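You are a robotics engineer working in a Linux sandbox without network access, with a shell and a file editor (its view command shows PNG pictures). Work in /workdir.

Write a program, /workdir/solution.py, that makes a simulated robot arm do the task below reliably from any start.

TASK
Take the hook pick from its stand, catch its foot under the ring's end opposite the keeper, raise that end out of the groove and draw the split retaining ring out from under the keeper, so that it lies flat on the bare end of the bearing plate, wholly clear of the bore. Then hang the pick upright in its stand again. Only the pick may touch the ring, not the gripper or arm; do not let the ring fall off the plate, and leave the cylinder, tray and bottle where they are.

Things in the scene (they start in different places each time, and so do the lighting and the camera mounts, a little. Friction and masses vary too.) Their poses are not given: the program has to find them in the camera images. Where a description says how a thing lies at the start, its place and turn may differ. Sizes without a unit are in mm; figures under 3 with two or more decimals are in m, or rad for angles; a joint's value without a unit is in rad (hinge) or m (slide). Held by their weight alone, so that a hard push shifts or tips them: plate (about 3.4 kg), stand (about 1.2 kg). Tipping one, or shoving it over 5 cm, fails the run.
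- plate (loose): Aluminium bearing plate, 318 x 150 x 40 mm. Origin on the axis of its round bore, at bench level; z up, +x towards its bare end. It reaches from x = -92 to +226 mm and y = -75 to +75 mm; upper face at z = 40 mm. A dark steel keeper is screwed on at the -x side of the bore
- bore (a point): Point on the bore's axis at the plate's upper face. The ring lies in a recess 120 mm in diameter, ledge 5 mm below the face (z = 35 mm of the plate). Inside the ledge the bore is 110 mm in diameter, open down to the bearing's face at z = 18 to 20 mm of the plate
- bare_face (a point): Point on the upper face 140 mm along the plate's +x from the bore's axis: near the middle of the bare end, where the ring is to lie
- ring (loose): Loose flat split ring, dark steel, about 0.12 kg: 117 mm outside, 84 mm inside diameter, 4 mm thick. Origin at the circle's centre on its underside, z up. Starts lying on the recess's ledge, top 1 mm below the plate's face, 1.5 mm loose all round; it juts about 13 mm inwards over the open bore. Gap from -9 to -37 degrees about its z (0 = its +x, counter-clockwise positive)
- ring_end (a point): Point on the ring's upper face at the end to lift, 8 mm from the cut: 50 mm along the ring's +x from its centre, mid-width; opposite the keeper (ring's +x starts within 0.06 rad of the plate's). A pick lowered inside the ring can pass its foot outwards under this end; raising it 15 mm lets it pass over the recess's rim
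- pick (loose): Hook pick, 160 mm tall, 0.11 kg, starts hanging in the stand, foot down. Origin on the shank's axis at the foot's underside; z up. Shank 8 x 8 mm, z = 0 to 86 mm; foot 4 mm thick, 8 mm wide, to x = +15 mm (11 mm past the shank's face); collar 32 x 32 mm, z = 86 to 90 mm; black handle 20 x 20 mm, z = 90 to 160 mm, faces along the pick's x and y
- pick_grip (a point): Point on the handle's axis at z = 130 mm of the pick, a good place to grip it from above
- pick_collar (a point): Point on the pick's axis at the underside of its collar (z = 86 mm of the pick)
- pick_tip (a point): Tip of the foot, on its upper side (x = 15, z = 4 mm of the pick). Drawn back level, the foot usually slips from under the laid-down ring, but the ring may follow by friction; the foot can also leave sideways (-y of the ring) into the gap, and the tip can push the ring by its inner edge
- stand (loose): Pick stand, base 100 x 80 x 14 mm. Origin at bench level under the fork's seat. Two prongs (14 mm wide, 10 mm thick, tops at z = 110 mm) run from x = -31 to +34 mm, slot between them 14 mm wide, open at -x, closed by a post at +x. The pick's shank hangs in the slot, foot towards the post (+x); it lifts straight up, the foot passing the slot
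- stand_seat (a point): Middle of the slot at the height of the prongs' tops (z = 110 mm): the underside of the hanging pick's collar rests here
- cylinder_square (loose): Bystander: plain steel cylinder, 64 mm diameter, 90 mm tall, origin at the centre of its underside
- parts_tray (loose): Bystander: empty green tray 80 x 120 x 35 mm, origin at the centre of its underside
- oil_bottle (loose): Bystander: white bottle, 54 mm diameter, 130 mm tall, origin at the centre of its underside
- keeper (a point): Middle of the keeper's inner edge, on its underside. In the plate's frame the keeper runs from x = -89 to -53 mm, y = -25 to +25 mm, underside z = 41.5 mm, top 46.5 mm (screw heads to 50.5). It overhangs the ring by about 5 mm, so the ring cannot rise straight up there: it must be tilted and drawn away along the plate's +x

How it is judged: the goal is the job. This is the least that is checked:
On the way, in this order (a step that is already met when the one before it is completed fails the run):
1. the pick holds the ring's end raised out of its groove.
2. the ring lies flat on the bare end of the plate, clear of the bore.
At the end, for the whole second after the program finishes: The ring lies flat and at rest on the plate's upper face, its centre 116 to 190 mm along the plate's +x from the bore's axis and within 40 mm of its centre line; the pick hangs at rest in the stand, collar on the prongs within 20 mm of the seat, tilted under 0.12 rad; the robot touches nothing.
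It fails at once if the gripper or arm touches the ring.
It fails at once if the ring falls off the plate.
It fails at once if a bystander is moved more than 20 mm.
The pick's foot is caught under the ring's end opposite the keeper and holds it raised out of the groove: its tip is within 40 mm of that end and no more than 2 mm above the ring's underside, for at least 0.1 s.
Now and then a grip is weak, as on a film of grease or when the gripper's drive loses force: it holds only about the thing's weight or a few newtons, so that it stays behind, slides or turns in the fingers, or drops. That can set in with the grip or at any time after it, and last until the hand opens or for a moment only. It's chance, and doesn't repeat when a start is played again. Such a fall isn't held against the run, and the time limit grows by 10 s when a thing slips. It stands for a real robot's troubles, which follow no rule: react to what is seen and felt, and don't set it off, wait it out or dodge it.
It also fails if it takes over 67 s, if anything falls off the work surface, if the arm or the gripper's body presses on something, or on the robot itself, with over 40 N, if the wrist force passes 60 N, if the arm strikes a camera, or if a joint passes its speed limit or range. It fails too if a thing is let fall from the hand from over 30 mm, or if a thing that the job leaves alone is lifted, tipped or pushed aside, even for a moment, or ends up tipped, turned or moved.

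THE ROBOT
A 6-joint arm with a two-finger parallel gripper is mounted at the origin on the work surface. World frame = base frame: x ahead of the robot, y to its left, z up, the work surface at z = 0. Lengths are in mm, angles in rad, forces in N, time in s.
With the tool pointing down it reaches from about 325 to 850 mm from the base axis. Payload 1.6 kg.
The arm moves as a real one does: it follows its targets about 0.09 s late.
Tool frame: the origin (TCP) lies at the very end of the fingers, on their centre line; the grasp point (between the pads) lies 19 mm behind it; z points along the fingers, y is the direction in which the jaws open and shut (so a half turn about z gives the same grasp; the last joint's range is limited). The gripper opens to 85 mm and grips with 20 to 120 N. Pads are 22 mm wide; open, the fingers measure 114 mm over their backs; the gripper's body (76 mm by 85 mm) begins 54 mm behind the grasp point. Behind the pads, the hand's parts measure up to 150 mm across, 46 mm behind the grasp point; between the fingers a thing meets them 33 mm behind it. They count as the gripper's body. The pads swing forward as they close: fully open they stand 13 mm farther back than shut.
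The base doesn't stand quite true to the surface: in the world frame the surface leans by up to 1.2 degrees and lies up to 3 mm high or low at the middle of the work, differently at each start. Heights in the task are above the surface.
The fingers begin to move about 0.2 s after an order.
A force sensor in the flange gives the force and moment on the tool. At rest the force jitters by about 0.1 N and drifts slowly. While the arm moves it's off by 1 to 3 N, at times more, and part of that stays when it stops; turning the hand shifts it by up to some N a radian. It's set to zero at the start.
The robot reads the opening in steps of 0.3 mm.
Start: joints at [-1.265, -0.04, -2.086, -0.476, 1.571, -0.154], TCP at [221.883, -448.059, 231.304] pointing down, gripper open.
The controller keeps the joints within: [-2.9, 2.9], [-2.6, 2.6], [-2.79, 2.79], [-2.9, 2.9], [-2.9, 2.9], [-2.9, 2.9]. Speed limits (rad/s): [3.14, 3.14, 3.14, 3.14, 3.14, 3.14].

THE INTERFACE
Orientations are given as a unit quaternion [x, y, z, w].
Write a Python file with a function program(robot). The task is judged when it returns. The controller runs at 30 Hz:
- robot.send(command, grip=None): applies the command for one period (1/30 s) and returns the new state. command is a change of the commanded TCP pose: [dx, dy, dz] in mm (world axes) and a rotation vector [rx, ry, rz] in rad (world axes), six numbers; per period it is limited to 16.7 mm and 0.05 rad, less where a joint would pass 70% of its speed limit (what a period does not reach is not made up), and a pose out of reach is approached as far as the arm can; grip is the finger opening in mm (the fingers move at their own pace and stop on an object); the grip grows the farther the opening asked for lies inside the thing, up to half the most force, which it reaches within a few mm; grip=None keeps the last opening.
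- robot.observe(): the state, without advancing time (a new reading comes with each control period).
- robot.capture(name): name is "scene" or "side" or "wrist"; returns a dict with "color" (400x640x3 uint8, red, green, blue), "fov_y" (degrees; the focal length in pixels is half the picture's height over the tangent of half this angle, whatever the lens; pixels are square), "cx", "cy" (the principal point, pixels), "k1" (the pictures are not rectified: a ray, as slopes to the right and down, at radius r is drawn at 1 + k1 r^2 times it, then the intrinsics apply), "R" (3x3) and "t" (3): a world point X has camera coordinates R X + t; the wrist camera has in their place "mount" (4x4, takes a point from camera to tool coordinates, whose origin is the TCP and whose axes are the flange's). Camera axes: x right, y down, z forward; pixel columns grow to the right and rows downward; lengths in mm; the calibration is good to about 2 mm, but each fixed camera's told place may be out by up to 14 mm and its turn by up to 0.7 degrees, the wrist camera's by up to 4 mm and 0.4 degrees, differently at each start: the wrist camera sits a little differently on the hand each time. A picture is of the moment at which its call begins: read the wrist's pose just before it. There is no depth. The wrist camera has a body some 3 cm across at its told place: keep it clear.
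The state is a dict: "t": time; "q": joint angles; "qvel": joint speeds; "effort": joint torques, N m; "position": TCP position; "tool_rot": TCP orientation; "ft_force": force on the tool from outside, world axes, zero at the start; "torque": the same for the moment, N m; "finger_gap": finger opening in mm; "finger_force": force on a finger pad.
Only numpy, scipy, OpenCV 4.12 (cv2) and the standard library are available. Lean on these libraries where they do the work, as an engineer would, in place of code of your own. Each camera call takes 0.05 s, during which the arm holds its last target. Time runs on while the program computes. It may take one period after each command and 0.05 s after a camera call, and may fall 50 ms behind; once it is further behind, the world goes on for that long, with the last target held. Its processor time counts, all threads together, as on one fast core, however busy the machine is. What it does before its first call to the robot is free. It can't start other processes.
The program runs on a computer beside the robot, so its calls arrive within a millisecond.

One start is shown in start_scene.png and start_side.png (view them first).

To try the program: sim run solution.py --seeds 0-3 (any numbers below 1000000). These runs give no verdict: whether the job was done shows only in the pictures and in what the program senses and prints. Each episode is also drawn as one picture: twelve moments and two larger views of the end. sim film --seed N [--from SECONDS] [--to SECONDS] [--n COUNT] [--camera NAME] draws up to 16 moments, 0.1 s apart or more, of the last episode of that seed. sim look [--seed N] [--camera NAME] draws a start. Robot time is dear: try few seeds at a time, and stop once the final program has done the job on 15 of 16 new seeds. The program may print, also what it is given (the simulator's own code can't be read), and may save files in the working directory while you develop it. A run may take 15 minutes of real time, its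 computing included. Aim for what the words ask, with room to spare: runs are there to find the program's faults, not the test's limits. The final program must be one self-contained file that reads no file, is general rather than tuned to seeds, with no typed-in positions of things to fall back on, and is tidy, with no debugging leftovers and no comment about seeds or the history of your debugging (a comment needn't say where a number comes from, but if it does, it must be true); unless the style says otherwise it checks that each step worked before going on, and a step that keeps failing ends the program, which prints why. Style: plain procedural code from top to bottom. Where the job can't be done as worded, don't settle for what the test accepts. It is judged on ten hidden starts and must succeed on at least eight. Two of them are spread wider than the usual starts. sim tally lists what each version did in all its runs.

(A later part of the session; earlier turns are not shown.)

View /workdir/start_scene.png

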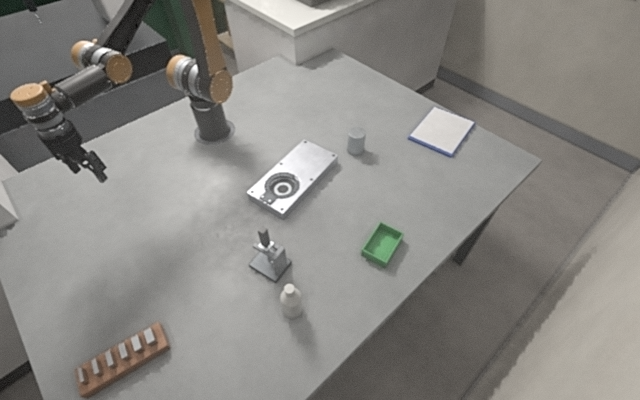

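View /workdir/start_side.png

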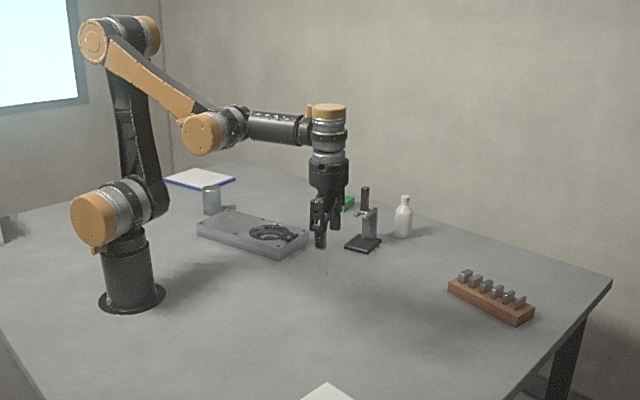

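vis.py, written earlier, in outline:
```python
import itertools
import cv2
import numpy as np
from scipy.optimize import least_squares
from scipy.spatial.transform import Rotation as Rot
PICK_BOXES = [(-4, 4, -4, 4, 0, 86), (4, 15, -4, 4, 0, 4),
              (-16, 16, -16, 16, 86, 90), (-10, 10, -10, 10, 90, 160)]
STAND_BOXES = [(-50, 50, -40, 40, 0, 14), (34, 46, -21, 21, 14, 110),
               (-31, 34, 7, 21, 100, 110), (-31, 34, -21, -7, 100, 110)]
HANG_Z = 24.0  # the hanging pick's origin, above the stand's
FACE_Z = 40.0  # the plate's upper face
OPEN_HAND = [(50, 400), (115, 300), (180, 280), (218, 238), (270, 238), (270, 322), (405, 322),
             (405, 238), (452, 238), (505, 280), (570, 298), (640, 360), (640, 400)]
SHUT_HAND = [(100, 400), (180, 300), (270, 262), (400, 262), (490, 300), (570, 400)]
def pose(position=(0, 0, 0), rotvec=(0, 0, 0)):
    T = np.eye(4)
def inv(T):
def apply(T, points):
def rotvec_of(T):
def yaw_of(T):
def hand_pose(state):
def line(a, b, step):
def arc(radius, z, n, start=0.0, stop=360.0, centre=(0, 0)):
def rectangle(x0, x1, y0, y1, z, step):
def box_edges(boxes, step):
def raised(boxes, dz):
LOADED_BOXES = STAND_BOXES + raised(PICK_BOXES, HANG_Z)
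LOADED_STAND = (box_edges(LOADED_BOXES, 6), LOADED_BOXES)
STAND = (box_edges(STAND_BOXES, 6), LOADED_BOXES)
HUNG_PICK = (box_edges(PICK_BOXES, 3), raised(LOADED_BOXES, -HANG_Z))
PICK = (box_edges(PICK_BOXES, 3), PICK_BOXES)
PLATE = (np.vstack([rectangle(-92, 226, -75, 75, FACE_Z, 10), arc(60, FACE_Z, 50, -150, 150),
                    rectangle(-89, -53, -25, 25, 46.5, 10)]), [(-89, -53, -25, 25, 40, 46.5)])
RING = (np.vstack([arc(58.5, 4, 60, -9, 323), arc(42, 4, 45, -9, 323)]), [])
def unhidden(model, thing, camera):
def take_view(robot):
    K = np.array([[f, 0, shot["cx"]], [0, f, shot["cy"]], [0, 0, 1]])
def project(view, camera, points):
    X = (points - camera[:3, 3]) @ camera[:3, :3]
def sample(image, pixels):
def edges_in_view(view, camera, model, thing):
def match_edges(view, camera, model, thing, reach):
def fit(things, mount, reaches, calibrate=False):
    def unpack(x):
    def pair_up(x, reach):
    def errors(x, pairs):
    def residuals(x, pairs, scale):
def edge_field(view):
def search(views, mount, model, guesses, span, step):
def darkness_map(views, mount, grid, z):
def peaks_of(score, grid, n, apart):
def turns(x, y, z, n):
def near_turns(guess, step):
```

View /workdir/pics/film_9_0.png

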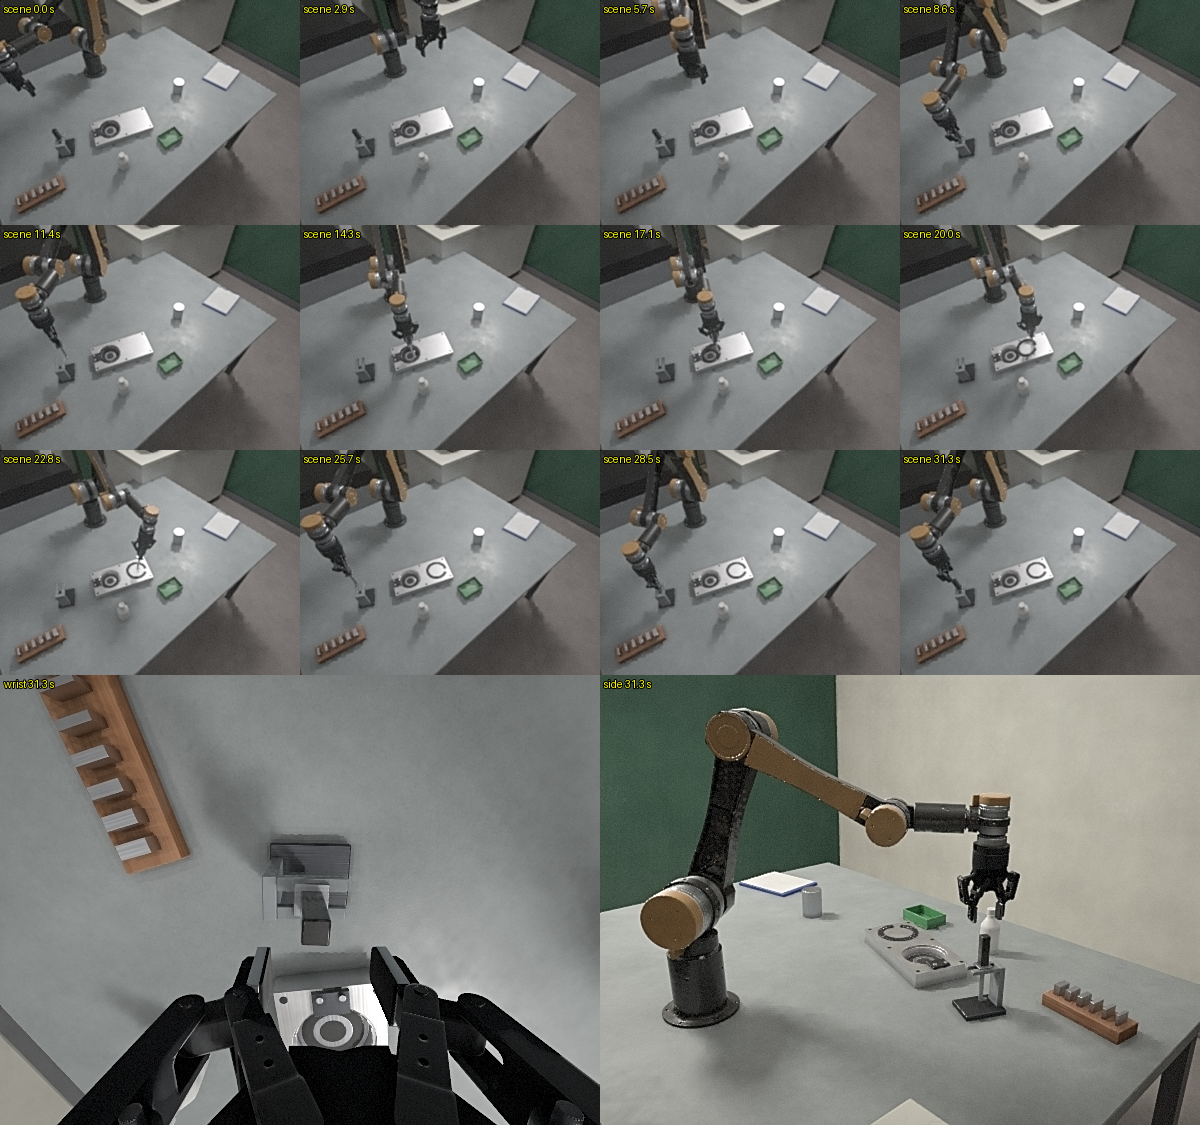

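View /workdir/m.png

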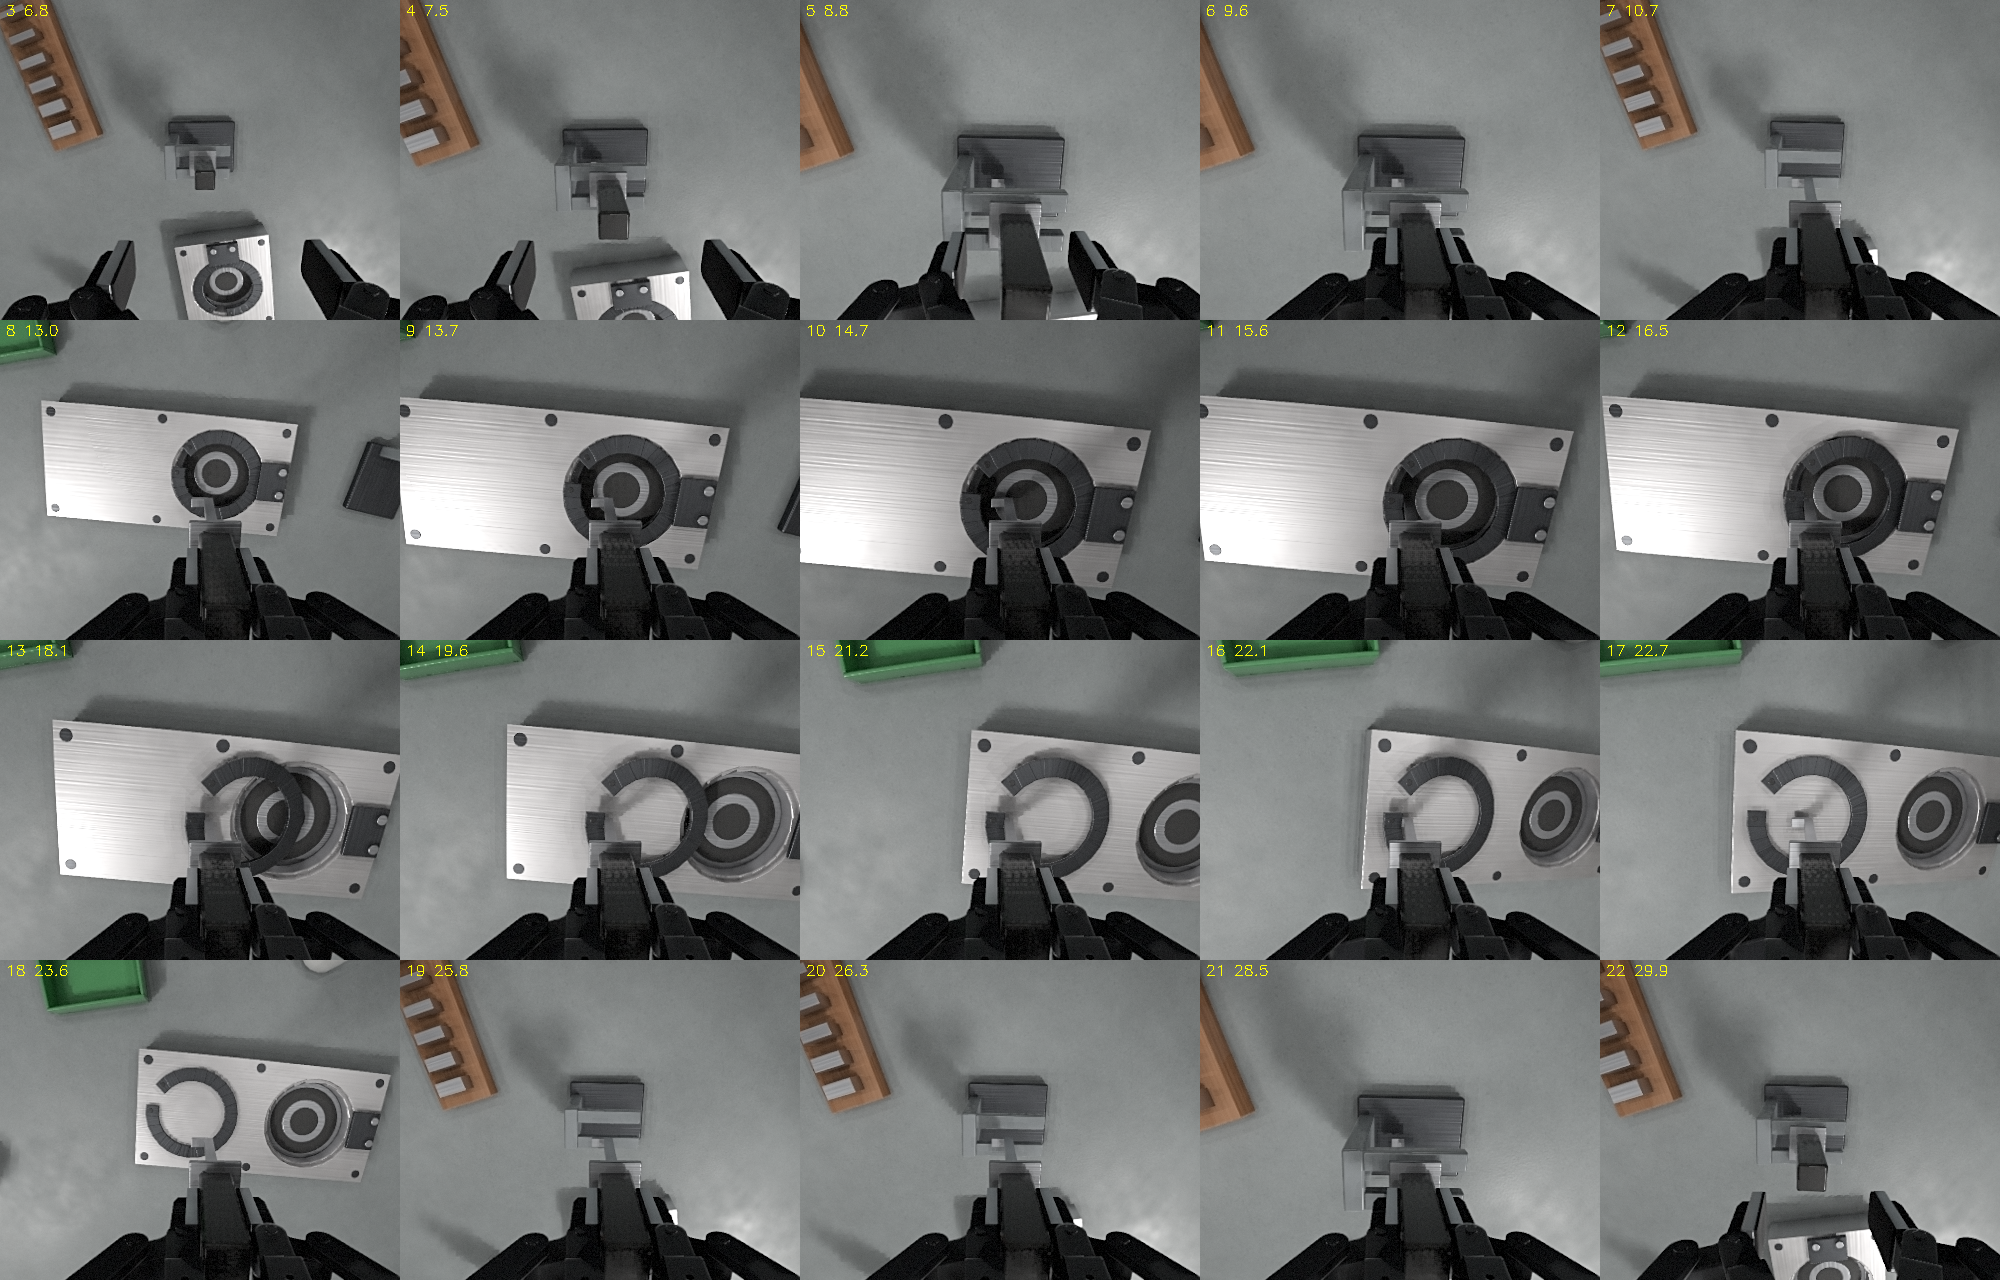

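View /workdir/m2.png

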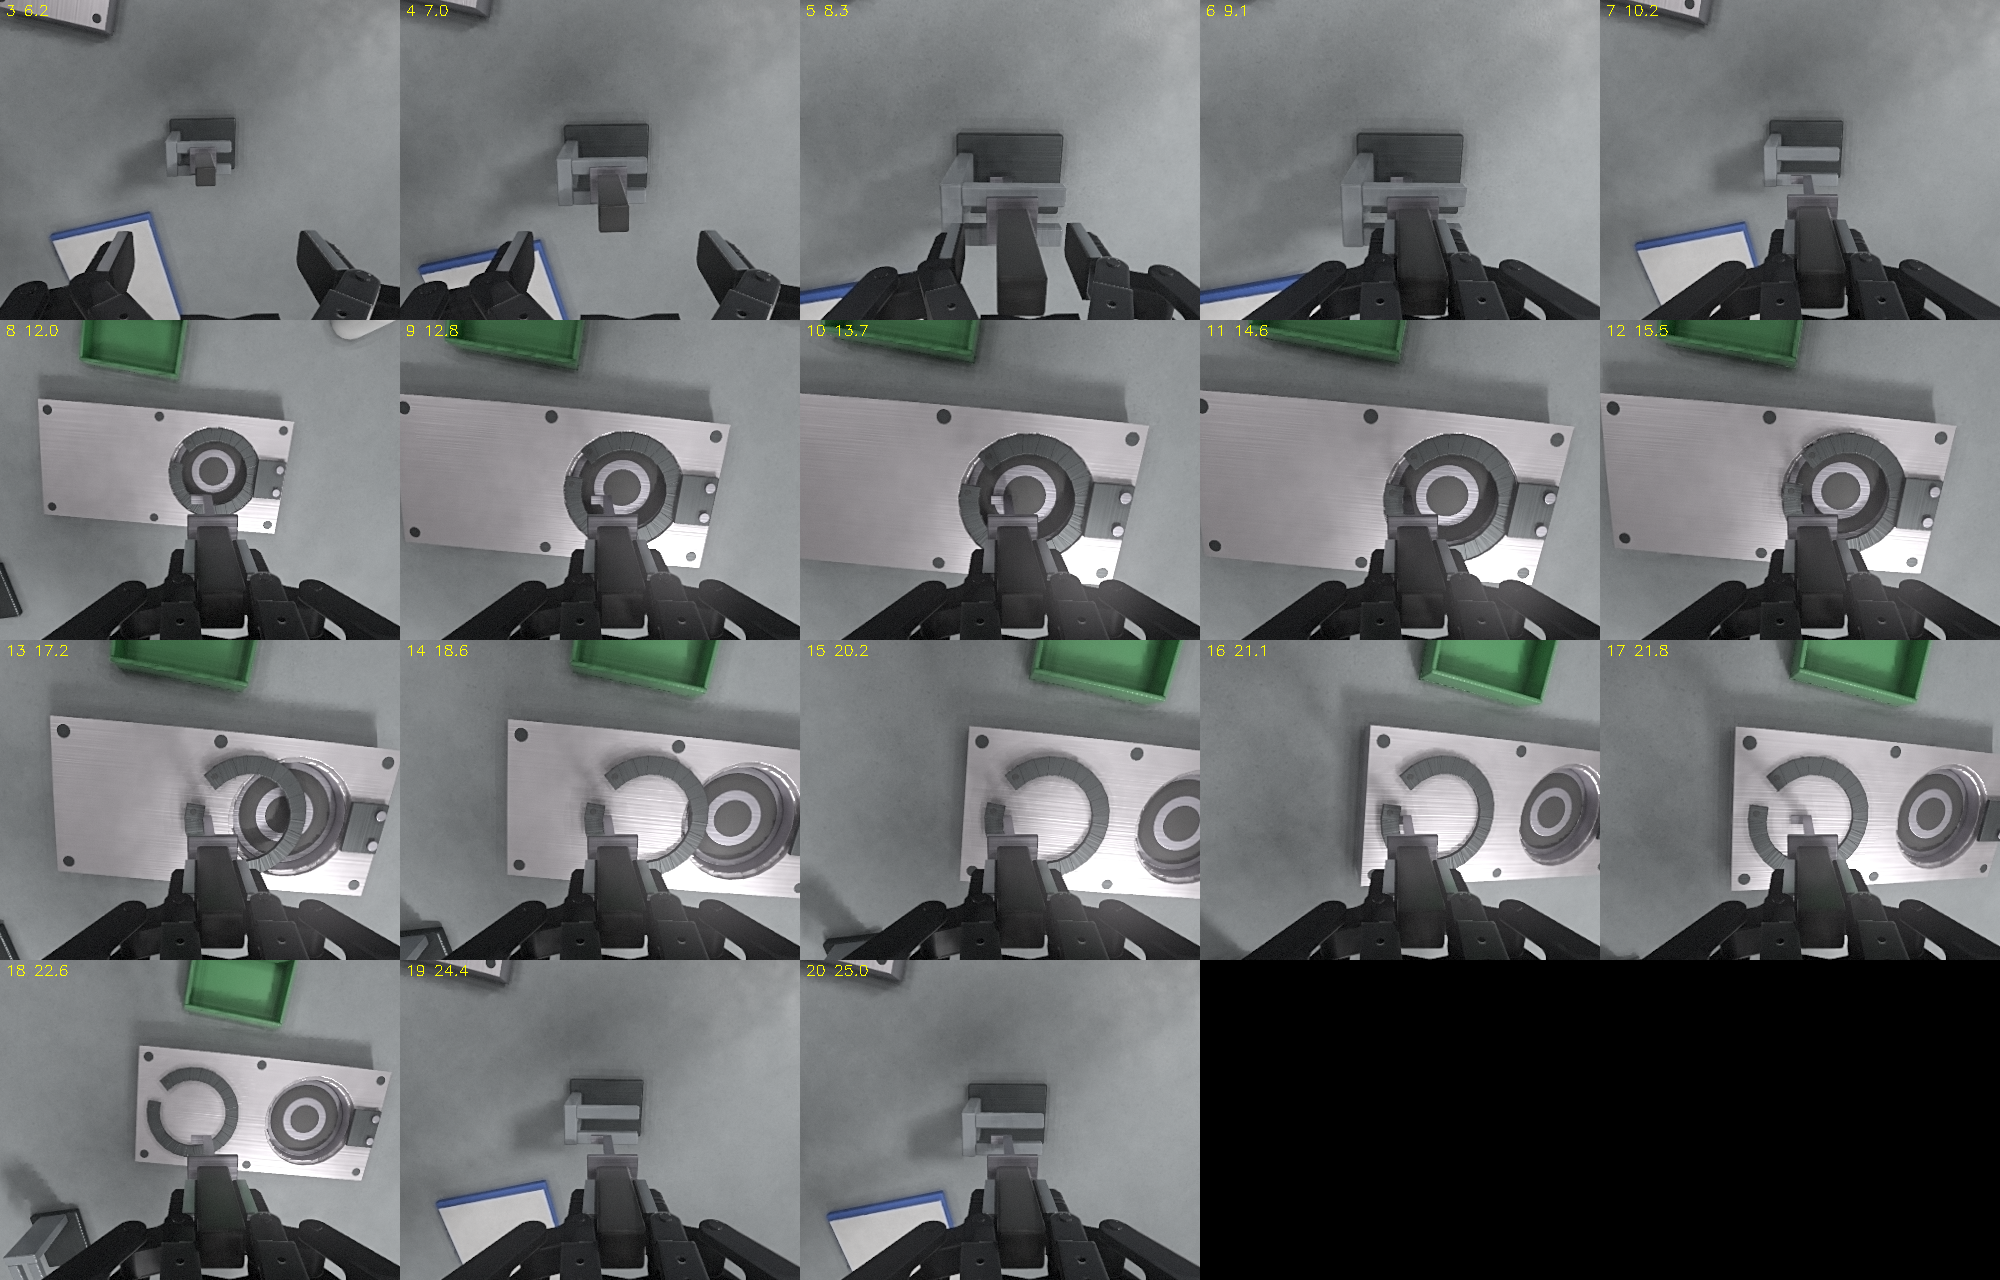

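```bash
cd /workdir; cat > lg.py <<'E'
import sys,pickle,numpy as np
np.set_printoptions(suppress=True,precision=2,linewidth=200)
caps,log=pickle.load(open(sys.argv[1],'rb'))
for c,g,s in log[::int(sys.argv[4]) if len(sys.argv)>4 else 1]:
    if float(sys.argv[2])<=s['t']<=float(sys.argv[3]): print(round(s['t'],2),c[:3],g,s['position'],s['ft_force'],s['torque'],round(s['finger_gap'],1),round(s['finger_force'],1))
E
python3 lg.py d/r_388458.pkl 7.9 10.4; echo; python3 lg.py d/r_388458.pkl 26.3 28;  echo; python3 lg.py d/r_388458.pkl 20.2 22.2 2
cat > kin.py <<'E'
import pickle,glob,numpy as np
from scipy.optimize import least_squares
from scipy.spatial.transform import Rotation as Rot
import vis as S
np.set_printoptions(suppress=True,precision=3,linewidth=200)
for f in glob.glob('d/r_*'):
  L=[s for _,_,s in pickle.load(open(f,'rb'))[1][::8]]
  def fk(q,p):
    P=S.pose
    T=P((0,0,p[0]),(0,0,q[0]))@P((p[7],0,0),(0,q[1],0))@P((0,0,p[1]),(0,-q[2],0))@P((p[6],p[2],p[3]),(0,q[3],0))
    T=T@P((0,0,p[4]),(0,0,q[4]))@P((0,p[5],0),(0,q[5],0))
    return T
  for s in L[::25]: print(s['q'],s['position'],S.hand_pose(s)[:3,2],S.hand_pose(s)[:3,0])
E
python3 kin.py
```

```text
7.9 [-0. -0. -0.] 55 [466.9  415.27 135.47] [ 0.39  2.3  -0.18] [ 0.06  0.   -0.01] 55.1 0.0
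7.93 [-0. -0. -0.] 55 [466.94 415.29 134.75] [-0.34  2.51  0.31] [ 0.07  0.   -0.01] 55.1 0.0
7.97 [-0. -0. -0.] 55 [467.07 415.34 134.55] [0.05 2.12 0.29] [ 0.08 -0.   -0.02] 55.1 0.0
8.0 [-0. -0. -0.] 55 [467.21 415.41 134.6 ] [-0.14  2.34  0.43] [ 0.08 -0.   -0.01] 55.1 0.0
8.03 [0.09 0.03 0.12] None [467.28 415.46 134.67] [0.02 2.42 0.63] [ 0.08 -0.01 -0.01] 55.1 0.0
8.07 [0.22 0.08 0.28] None [467.32 415.47 134.72] [-0.02  1.94  0.24] [ 0.07 -0.01 -0.01] 55.1 0.0
8.1 [0.22 0.08 0.28] None [467.36 415.47 134.75] [-0.12  1.93  0.36] [ 0.07 -0.   -0.02] 55.1 0.0
8.13 [0.09 0.03 0.12] None [467.4  415.45 134.76] [0.15 2.08 0.02] [ 0.07 -0.01 -0.02] 55.1 0.0
8.17 [0. 0. 0.] None [467.44 415.43 134.78] [0.01 1.83 0.11] [ 0.07 -0.01 -0.02] 55.1 0.0
8.2 [0. 0. 0.] None [467.49 415.41 134.8 ] [0.23 2.12 0.11] [ 0.08 -0.01 -0.02] 55.1 0.0
8.23 [0. 0. 0.] None [467.5  415.39 134.8 ] [0.2  2.17 0.19] [ 0.08 -0.01 -0.02] 55.1 0.0
8.27 [0. 0. 0.] None [467.5  415.39 134.81] [-0.07  2.57  0.14] [ 0.07 -0.01 -0.02] 55.1 0.0
8.35 [0. 0. 0.] 10 [467.52 415.35 134.79] [-0.04  2.17  0.05] [ 0.08 -0.01 -0.02] 55.1 0.0
8.38 [0. 0. 0.] 10 [467.53 415.36 134.81] [0.58 2.08 0.05] [ 0.08 -0.   -0.02] 55.1 0.0
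8.42 [0. 0. 0.] 10 [467.54 415.33 134.8 ] [0.09 2.3  0.22] [ 0.08 -0.01 -0.02] 55.1 0.0
8.45 [0. 0. 0.] 10 [467.52 415.36 134.79] [0.24 2.44 0.12] [ 0.08 -0.01 -0.02] 55.1 0.0
8.48 [0. 0. 0.] 10 [467.52 415.35 134.79] [-0.19  2.14  0.25] [ 0.08 -0.02 -0.02] 55.1 0.0
8.52 [0. 0. 0.] 10 [467.52 415.34 134.78] [-0.1   2.51  0.34] [ 0.08 -0.01 -0.02] 55.1 0.0
8.55 [0. 0. 0.] 10 [467.54 415.36 134.83] [0.22 2.29 0.08] [ 0.07 -0.01 -0.02] 51.5 0.0
8.58 [0. 0. 0.] 10 [467.53 415.35 134.79] [0.06 2.26 0.24] [ 0.08 -0.01 -0.01] 46.7 0.0
8.62 [0. 0. 0.] 10 [467.52 415.35 134.8 ] [0.36 2.17 0.39] [ 0.07 -0.   -0.01] 41.8 0.0
8.65 [0. 0. 0.] 10 [467.53 415.34 134.79] [0.3  2.21 0.14] [ 0.07 -0.01 -0.02] 36.7 0.0
8.68 [0. 0. 0.] 10 [467.53 415.32 134.78] [0.12 2.22 0.49] [ 0.07 -0.02 -0.02] 31.9 0.0
8.72 [0. 0. 0.] 10 [467.53 415.36 134.8 ] [-0.    2.3   0.04] [ 0.07 -0.01 -0.01] 26.8 0.0
8.75 [0. 0. 0.] 10 [467.53 415.34 134.79] [0.24 2.38 0.02] [ 0.07 -0.   -0.02] 21.7 0.0
8.78 [0. 0. 0.] 10 [467.75 415.4  135.03] [0.45 2.47 1.37] [ 0.09 -0.03 -0.01] 19.4 59.9
8.82 [0. 0. 0.] 10 [467.72 415.42 135.01] [0.28 1.83 0.04] [ 0.08 -0.04 -0.01] 19.4 60.2
8.85 [0. 0. 0.] 10 [467.68 415.39 134.94] [-0.39  1.8   0.27] [ 0.02  0.04 -0.01] 19.4 60.2
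8.88 [0. 0. 0.] 10 [467.7  415.4  134.96] [-0.11  1.68  0.28] [ 0.06 -0.01 -0.01] 19.4 60.2
8.92 [0. 0. 0.] 10 [467.69 415.38 134.94] [ 0.18  1.91 -0.39] [ 0.06 -0.02 -0.01] 19.4 60.2
8.95 [0. 0. 0.] 10 [467.71 415.39 134.96] [-0.01  1.52 -0.18] [ 0.06 -0.   -0.01] 19.4 60.2
8.98 [0. 0. 0.] 10 [467.7  415.4  134.96] [-0.25  1.31 -0.65] [ 0.05 -0.   -0.  ] 19.4 60.2
9.02 [0. 0. 0.] 10 [467.69 415.4  134.96] [-0.07  1.43 -0.27] [ 0.05 -0.01 -0.01] 19.4 60.2
9.05 [0. 0. 0.] 10 [467.7  415.38 134.95] [-0.39  1.78 -0.23] [ 0.05 -0.   -0.01] 19.4 60.2
9.08 [0. 0. 0.] 10 [467.7  415.4  134.97] [ 0.12  1.8  -0.26] [ 0.06 -0.   -0.01] 19.4 60.2
9.12 [0. 0. 0.] 10 [467.68 415.41 134.95] [ 0.1   1.1  -0.12] [ 0.05 -0.   -0.01] 19.4 60.2
9.2 [0.01 0.   0.46] None [467.76 415.44 135.04] [-0.14  1.63 -0.23] [ 0.05  0.   -0.01] 19.4 60.2
9.23 [0.03 0.   1.36] None [467.81 415.47 135.09] [ 0.25  1.39 -0.25] [ 0.06  0.   -0.02] 19.4 60.2
9.27 [0.05 0.01 2.24] None [467.82 415.48 135.17] [ 0.34  1.55 -0.71] [ 0.08 -0.03 -0.01] 19.4 60.2
9.3 [0.07 0.01 3.1 ] None [467.56 415.31 135.53] [-0.07  1.35 -1.78] [ 0.04  0.   -0.01] 19.4 60.2
9.33 [0.09 0.01 3.9 ] None [467.35 415.16 136.85] [ 0.17  1.76 -1.82] [ 0.06  0.01 -0.01] 19.4 60.2
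9.37 [0.11 0.01 4.65] None [467.37 415.15 139.4 ] [ 0.02  1.68 -2.06] [ 0.05  0.   -0.01] 19.4 60.2
9.4 [0.13 0.01 5.34] None [467.46 415.25 142.98] [-0.59  2.1  -2.28] [ 0.07  0.   -0.01] 19.4 60.2
9.43 [0.14 0.02 5.94] None [467.71 415.38 147.49] [-0.5   2.24 -2.37] [ 0.06 -0.01 -0.01] 19.4 60.0
9.47 [0.15 0.02 6.46] None [467.9  415.51 152.61] [ 0.56  1.79 -2.18] [ 0.04 -0.02 -0.01] 19.4 60.0
9.5 [0.16 0.02 6.88] None [468.07 415.62 158.28] [-0.2   1.19 -2.35] [ 0.04  0.   -0.01] 19.9 17.8
9.53 [0.17 0.02 7.2 ] None [468.24 415.76 164.53] [-0.13  1.52 -0.7 ] [ 0.06  0.   -0.  ] 19.9 8.7
9.57 [0.18 0.02 7.42] None [468.46 415.88 171.24] [-0.53  0.75 -0.52] [ 0.04 -0.01 -0.01] 19.9 7.2
9.6 [0.18 0.02 7.53] None [468.6  415.97 178.21] [-0.03  1.74 -1.58] [ 0.05 -0.02 -0.02] 19.4 63.4
9.63 [0.18 0.02 7.53] None [468.77 416.11 185.5 ] [ 0.93  2.13 -1.3 ] [ 0.05 -0.03 -0.02] 19.4 63.4
9.67 [0.18 0.02 7.42] None [468.98 416.24 193.01] [ 0.38  1.68 -0.85] [ 0.06 -0.02 -0.01] 19.4 63.4
9.7 [0.17 0.02 7.2 ] None [469.17 416.38 200.57] [-0.46  1.06 -0.94] [ 0.03 -0.01 -0.01] 19.4 63.4
9.73 [0.16 0.02 6.88] None [469.36 416.5  208.08] [-0.32  0.99 -0.93] [ 0.04 -0.01  0.01] 19.4 63.4
9.77 [0.15 0.02 6.46] None [469.54 416.62 215.46] [-0.51  1.72 -0.59] [ 0.05 -0.01 -0.01] 19.4 63.4
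9.8 [0.14 0.02 5.94] None [469.7  416.74 222.53] [ 0.58  0.23 -0.1 ] [ 0.04 -0.02 -0.01] 19.4 63.4
9.83 [0.13 0.01 5.34] None [469.84 416.85 229.22] [ 0.35  1.47 -1.41] [ 0.05 -0.01 -0.02] 19.4 63.4
9.87 [0.11 0.01 4.65] None [469.97 416.94 235.46] [-0.63  0.86 -0.34] [ 0.05 -0.01 -0.01] 19.4 63.4
9.9 [0.09 0.01 3.9 ] None [470.11 417.02 241.14] [-1.82  1.33 -0.52] [ 0.06  0.   -0.01] 19.4 63.4
9.93 [0.07 0.01 3.1 ] None [470.25 417.06 246.19] [ 0.2   0.67 -0.43] [ 0.04 -0.01 -0.01] 19.4 63.4
9.97 [0.05 0.01 2.24] None [470.36 417.08 250.49] [ 0.26  0.34 -0.54] [ 0.04 -0.03 -0.02] 19.4 63.4
10.0 [0.03 0.   1.36] None [470.44 417.09 254.02] [-0.89  1.05 -0.46] [ 0.05  0.01 -0.  ] 19.4 63.4
10.03 [0.01 0.   0.46] None [470.49 417.04 256.69] [-0.83  1.57 -0.98] [ 0.06 -0.   -0.01] 19.4 63.4
10.07 [0. 0. 0.] None [470.53 416.96 258.47] [-0.44  1.33 -0.78] [ 0.06 -0.   -0.01] 19.4 63.4
10.1 [0. 0. 0.] None [470.55 416.82 259.44] [ 0.    2.06 -0.95] [ 0.06 -0.01 -0.01] 19.4 63.4
10.13 [0. 0. 0.] None [470.5  416.62 259.69] [-0.31  1.39 -1.  ] [ 0.05 -0.   -0.01] 19.4 63.4
10.17 [0. 0. 0.] None [470.41 416.42 259.61] [-0.12  1.47 -1.05] [ 0.05  0.   -0.01] 19.4 63.4
10.25 [ 0.13 -0.38  0.  ] None [470.43 416.09 259.43] [-0.2   2.01 -1.22] [ 0.07 -0.   -0.01] 19.4 63.4
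10.28 [ 0.39 -1.13  0.01] None [470.53 415.94 259.5 ] [-0.41  1.66 -1.2 ] [ 0.07  0.01 -0.  ] 19.4 63.4
10.32 [ 0.65 -1.88  0.01] None [470.8  415.64 259.8 ] [-0.56  2.31 -2.01] [ 0.11  0.03 -0.01] 19.4 63.4
10.35 [ 0.91 -2.62  0.02] None [471.41 414.89 260.41] [-0.25  2.81 -2.12] [ 0.13  0.02 -0.02] 19.4 63.4
10.38 [ 1.16 -3.35  0.02] None [472.17 413.47 261.04] [-0.18  2.73 -1.12] [ 0.12  0.01 -0.01] 19.4 63.4

26.32 [-0.06  0.01 -2.15] None [469.71 415.45 203.17] [-0.35  1.72 -0.4 ] [ 0.05 -0.   -0.01] 19.4 63.6
26.35 [-0.07  0.01 -2.56] None [469.67 415.47 201.69] [-0.68  2.25 -0.55] [ 0.06  0.01 -0.01] 19.4 63.6
26.38 [-0.08  0.01 -2.94] None [469.57 415.48 199.73] [-1.26  1.66 -0.7 ] [ 0.06  0.02 -0.01] 19.4 63.6
26.42 [-0.09  0.01 -3.27] None [469.46 415.48 197.3 ] [-0.34  1.02  0.02] [ 0.05 -0.   -0.01] 19.4 63.6
26.45 [-0.1   0.02 -3.56] None [469.34 415.5  194.5 ] [-0.88  1.73 -0.05] [ 0.07  0.01 -0.01] 19.4 63.6
26.48 [-0.11  0.02 -3.79] None [469.2  415.49 191.32] [-1.31  1.55 -0.17] [ 0.05  0.02 -0.  ] 19.4 63.6
26.52 [-0.11  0.02 -3.97] None [469.07 415.48 187.84] [-1.16  1.07 -0.35] [ 0.05  0.01 -0.01] 19.4 63.6
26.55 [-0.12  0.02 -4.09] None [468.93 415.5  184.15] [-0.13  1.65  0.08] [ 0.07 -0.   -0.01] 19.4 63.6
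26.58 [-0.12  0.02 -4.15] None [468.8  415.47 180.21] [ 0.36  1.58 -0.35] [ 0.06 -0.   -0.01] 19.4 63.6
26.62 [-0.12  0.02 -4.15] None [468.65 415.48 176.18] [-0.7   2.2   0.14] [ 0.07  0.02 -0.  ] 19.4 63.6
26.65 [-0.12  0.02 -4.09] None [468.49 415.47 172.04] [ 0.06  1.41 -0.99] [ 0.06  0.01 -0.01] 19.4 63.6
26.68 [-0.11  0.02 -3.97] None [468.33 415.47 167.89] [ 0.47  1.99 -0.08] [ 0.06  0.01 -0.01] 19.4 63.6
26.72 [-0.11  0.02 -3.79] None [468.2  415.47 163.8 ] [0.16 1.1  0.2 ] [ 0.06  0.01 -0.  ] 19.4 63.6
26.75 [-0.1   0.02 -3.56] None [468.04 415.46 159.75] [ 0.44  1.47 -0.9 ] [ 0.06  0.01 -0.01] 19.4 63.6
26.78 [-0.09  0.01 -3.27] None [467.9  415.45 155.88] [ 0.5   0.91 -1.43] [ 0.06  0.   -0.01] 19.4 63.6
26.82 [-0.08  0.01 -2.94] None [467.78 415.42 152.21] [-0.1   1.28 -1.11] [ 0.06 -0.   -0.01] 19.4 63.6
26.85 [-0.07  0.01 -2.56] None [467.63 415.43 148.79] [-0.3   1.85 -1.1 ] [ 0.05  0.   -0.  ] 19.4 63.6
26.88 [-0.06  0.01 -2.15] None [467.56 415.42 145.73] [-0.56  1.88 -0.14] [ 0.07  0.   -0.01] 19.4 63.6
26.92 [-0.05  0.01 -1.71] None [467.47 415.45 143.03] [-0.31  1.91 -0.96] [ 0.06 -0.01 -0.01] 19.4 63.6
26.95 [-0.04  0.01 -1.24] None [467.41 415.46 140.72] [-0.64  1.48 -0.8 ] [ 0.05  0.01 -0.  ] 19.4 63.6
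26.98 [-0.02  0.   -0.75] None [467.46 415.52 138.98] [-8.46 -4.01 22.16] [-0.72  1.17 -0.01] 19.4 68.0

20.22 [ 0.  0. -0.] None [647.23 196.52 157.98] [ 2.76 -1.49 -1.98] [-0.04 -0.09  0.03] 19.4 63.6
20.33 [ 0.07  0.43 -0.06] None [647.26 196.53 158.  ] [ 2.51 -1.46 -1.71] [-0.05 -0.09  0.03] 19.4 63.6
20.4 [ 0.15  0.97 -0.14] None [647.53 196.6  157.88] [ 2.66  0.19 -1.96] [ 0.16 -0.06  0.02] 19.4 63.5
20.47 [ 0.23  1.43 -0.21] None [648.36 195.72 157.69] [ 2.3  -1.78 -0.9 ] [-0.12 -0.12  0.02] 19.4 63.5
20.53 [ 0.28  1.77 -0.26] None [648.66 198.4  157.3 ] [ 2.52 -2.75 -1.57] [-0.07 -0.08  0.03] 19.4 63.5
20.6 [ 0.31  1.97 -0.28] None [649.1  201.86 156.84] [ 2.99 -2.4  -1.37] [-0.05 -0.1   0.04] 19.4 63.5
20.67 [ 0.32  2.01 -0.29] None [649.52 206.35 156.27] [ 2.51 -1.88 -0.93] [-0.04 -0.1   0.03] 19.4 63.5
20.73 [ 0.3   1.89 -0.27] None [650.04 210.74 155.67] [ 2.28 -1.75 -1.24] [ 0.06 -0.1   0.03] 19.4 63.5
20.8 [ 0.26  1.62 -0.23] None [650.54 215.02 155.12] [ 2.94 -2.2  -0.69] [ 0.1  -0.13  0.04] 19.4 63.5
20.87 [ 0.19  1.21 -0.17] None [650.74 219.54 154.58] [ 2.89 -1.63 -1.63] [ 0.14 -0.12  0.04] 19.4 63.5
20.93 [ 0.11  0.71 -0.1 ] None [650.93 223.06 154.17] [ 2.37 -0.93 -1.24] [ 0.22 -0.09  0.03] 19.4 63.5
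21.0 [ 0.02  0.14 -0.02] None [651.32 224.83 154.  ] [ 2.29 -0.2  -0.95] [ 0.27 -0.1   0.02] 19.4 63.5
21.07 [ 0.  0. -0.] None [651.51 225.4  153.86] [ 2.25 -0.78 -0.62] [ 0.24 -0.09  0.03] 19.4 63.5
21.13 [ 0.  0. -0.] None [651.67 225.11 153.88] [ 1.83 -0.75 -0.29] [ 0.22 -0.09  0.03] 19.4 63.5
21.25 [-0.18 -0.95  0.  ] None [651.71 224.81 153.86] [ 2.3  -1.08 -0.42] [ 0.22 -0.1   0.03] 19.4 63.5
21.32 [-0.39 -2.03  0.01] None [651.79 224.27 153.81] [ 2.89 -0.1   0.71] [ 0.27 -0.12  0.04] 19.4 63.6
21.38 [-0.52 -2.72  0.01] None [651.49 221.47 153.61] [3.44 0.63 1.9 ] [ 0.27 -0.13  0.04] 19.4 63.9
21.45 [-0.54 -2.86  0.01] None [650.63 216.6  153.64] [3.25 0.63 2.18] [ 0.23 -0.12  0.04] 19.4 63.9
21.52 [-0.46 -2.44  0.01] None [649.52 210.74 153.69] [2.47 0.73 2.29] [ 0.21 -0.11  0.03] 19.4 63.9
21.58 [-0.29 -1.53  0.  ] None [648.49 205.1  153.74] [1.74 0.5  2.35] [ 0.19 -0.1   0.03] 19.4 63.9
21.65 [-0.06 -0.32  0.  ] None [647.88 200.3  153.75] [3.01 0.33 2.11] [ 0.19 -0.08  0.02] 19.4 63.9
21.72 [-0. -0.  0.] None [647.77 197.3  153.78] [ 3.06 -0.36  1.28] [ 0.15 -0.14  0.05] 19.4 64.0
21.78 [-0. -0.  0.] None [647.54 197.12 153.81] [ 3.18 -0.19  1.29] [ 0.12 -0.16  0.05] 19.4 64.0
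21.9 [-0.19 -0.91  2.19] None [647.31 197.13 153.9 ] [ 3.75 -0.05  0.2 ] [ 0.21 -0.17  0.05] 19.4 63.9
21.97 [-0.42 -2.03  4.89] None [646.17 197.63 155.7 ] [ 3.53 -0.54 -1.06] [ 0.24 -0.17  0.05] 19.4 63.8
22.03 [-0.6  -2.92  7.05] None [645.19 196.18 162.77] [ 4.54  1.82 -2.27] [ 0.29 -0.16  0.05] 19.4 63.8
22.1 [-0.72 -3.5   8.45] None [644.52 191.29 175.01] [ 2.42  0.27 -1.36] [ 0.23 -0.13  0.03] 19.4 63.8
22.17 [-0.76 -3.71  8.94] None [643.55 184.81 190.69] [ 3.61  1.08 -1.9 ] [ 0.18 -0.12  0.03] 19.4 63.8
[-1.264 -0.04  -2.089 -0.473  1.572 -0.154] [ 222.303 -446.343  229.615] [ 0.     0.005 -1.   ] [ 0.445 -0.896 -0.004]
[-0.886  0.288 -1.641 -0.343  1.575  1.133] [ 456.125 -435.598  249.935] [-0.006  0.015 -1.   ] [-0.433 -0.901 -0.011]
[-0.489  0.234 -2.04  -0.691  1.588 -0.28 ] [ 521.554 -186.659  154.709] [-0.002  0.02  -1.   ] [ 0.978 -0.208 -0.006]
[-0.184  0.261 -1.976 -0.66   1.589  0.026] [572.021 -24.515 162.88 ] [-0.003  0.019 -1.   ] [ 0.978 -0.208 -0.007]
[-0.888  0.417 -1.794 -0.626  1.585  1.103] [ 455.889 -434.093  149.41 ] [ 0.002  0.02  -1.   ] [-0.408 -0.913 -0.019]
[-1.266 -0.038 -2.089 -0.473  1.569 -0.154] [ 220.571 -447.06   228.756] [-0.004  0.006 -1.   ] [ 0.443 -0.897 -0.007]
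[ 0.599  0.337 -1.737 -0.489  1.581  2.195] [469.554 416.1   199.891] [-0.018  0.    -1.   ] [-0.025 -1.     0.   ]
[-0.041  0.392 -1.876 -0.685  1.571  0.125] [606.688  51.783 137.604] [-0.013  0.001 -1.   ] [ 0.986 -0.165 -0.013]
[ 0.287  0.594 -1.443 -0.342  1.351  0.466] [651.486 221.474 153.611] [-0.054 -0.243 -0.969] [ 0.986 -0.167 -0.013]
```

```bash
cd /workdir; cat > kin.py <<'E'
import pickle,glob,numpy as np
from scipy.optimize import least_squares
import vis as S
np.set_printoptions(suppress=True,precision=3,linewidth=200)
P=S.pose
def fk(q,p):
    T=P((0,0,p[0]),(0,0,q[0]))@P((0,0,0),(0,q[1],0))@P((0,0,p[1]),(0,-q[2],0))@P((0,p[2],p[3]),(0,q[3],0))
    return T@P((0,0,p[4]),(0,0,q[4]))@P((0,0,0),(np.pi/2,0,0))@P((0,0,p[5]),(0,0,q[5]+p[6]))
for f in glob.glob('d/r_*'):
  L=[s for _,_,s in pickle.load(open(f,'rb'))[1][::8]]
  def res(p): return np.concatenate([np.r_[(fk(s['q'],p)-S.hand_pose(s))[:3,3],200*(fk(s['q'],p)-S.hand_pose(s))[:3,:3].ravel()] for s in L])
  r=least_squares(res,[200,400,78,400,200,260,1.]);print(r.x,np.abs(r.fun).max(),r.fun.std())
E
python3 kin.py
```

```text
[243.78  367.2    76.6   343.53  203.31  222.06    1.571] 2.55351295663786e-13 8.158429146926781e-14
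[243.78  367.2    76.6   343.53  203.31  222.06    1.571] 2.8421709430404007e-13 8.065254609080891e-14
```

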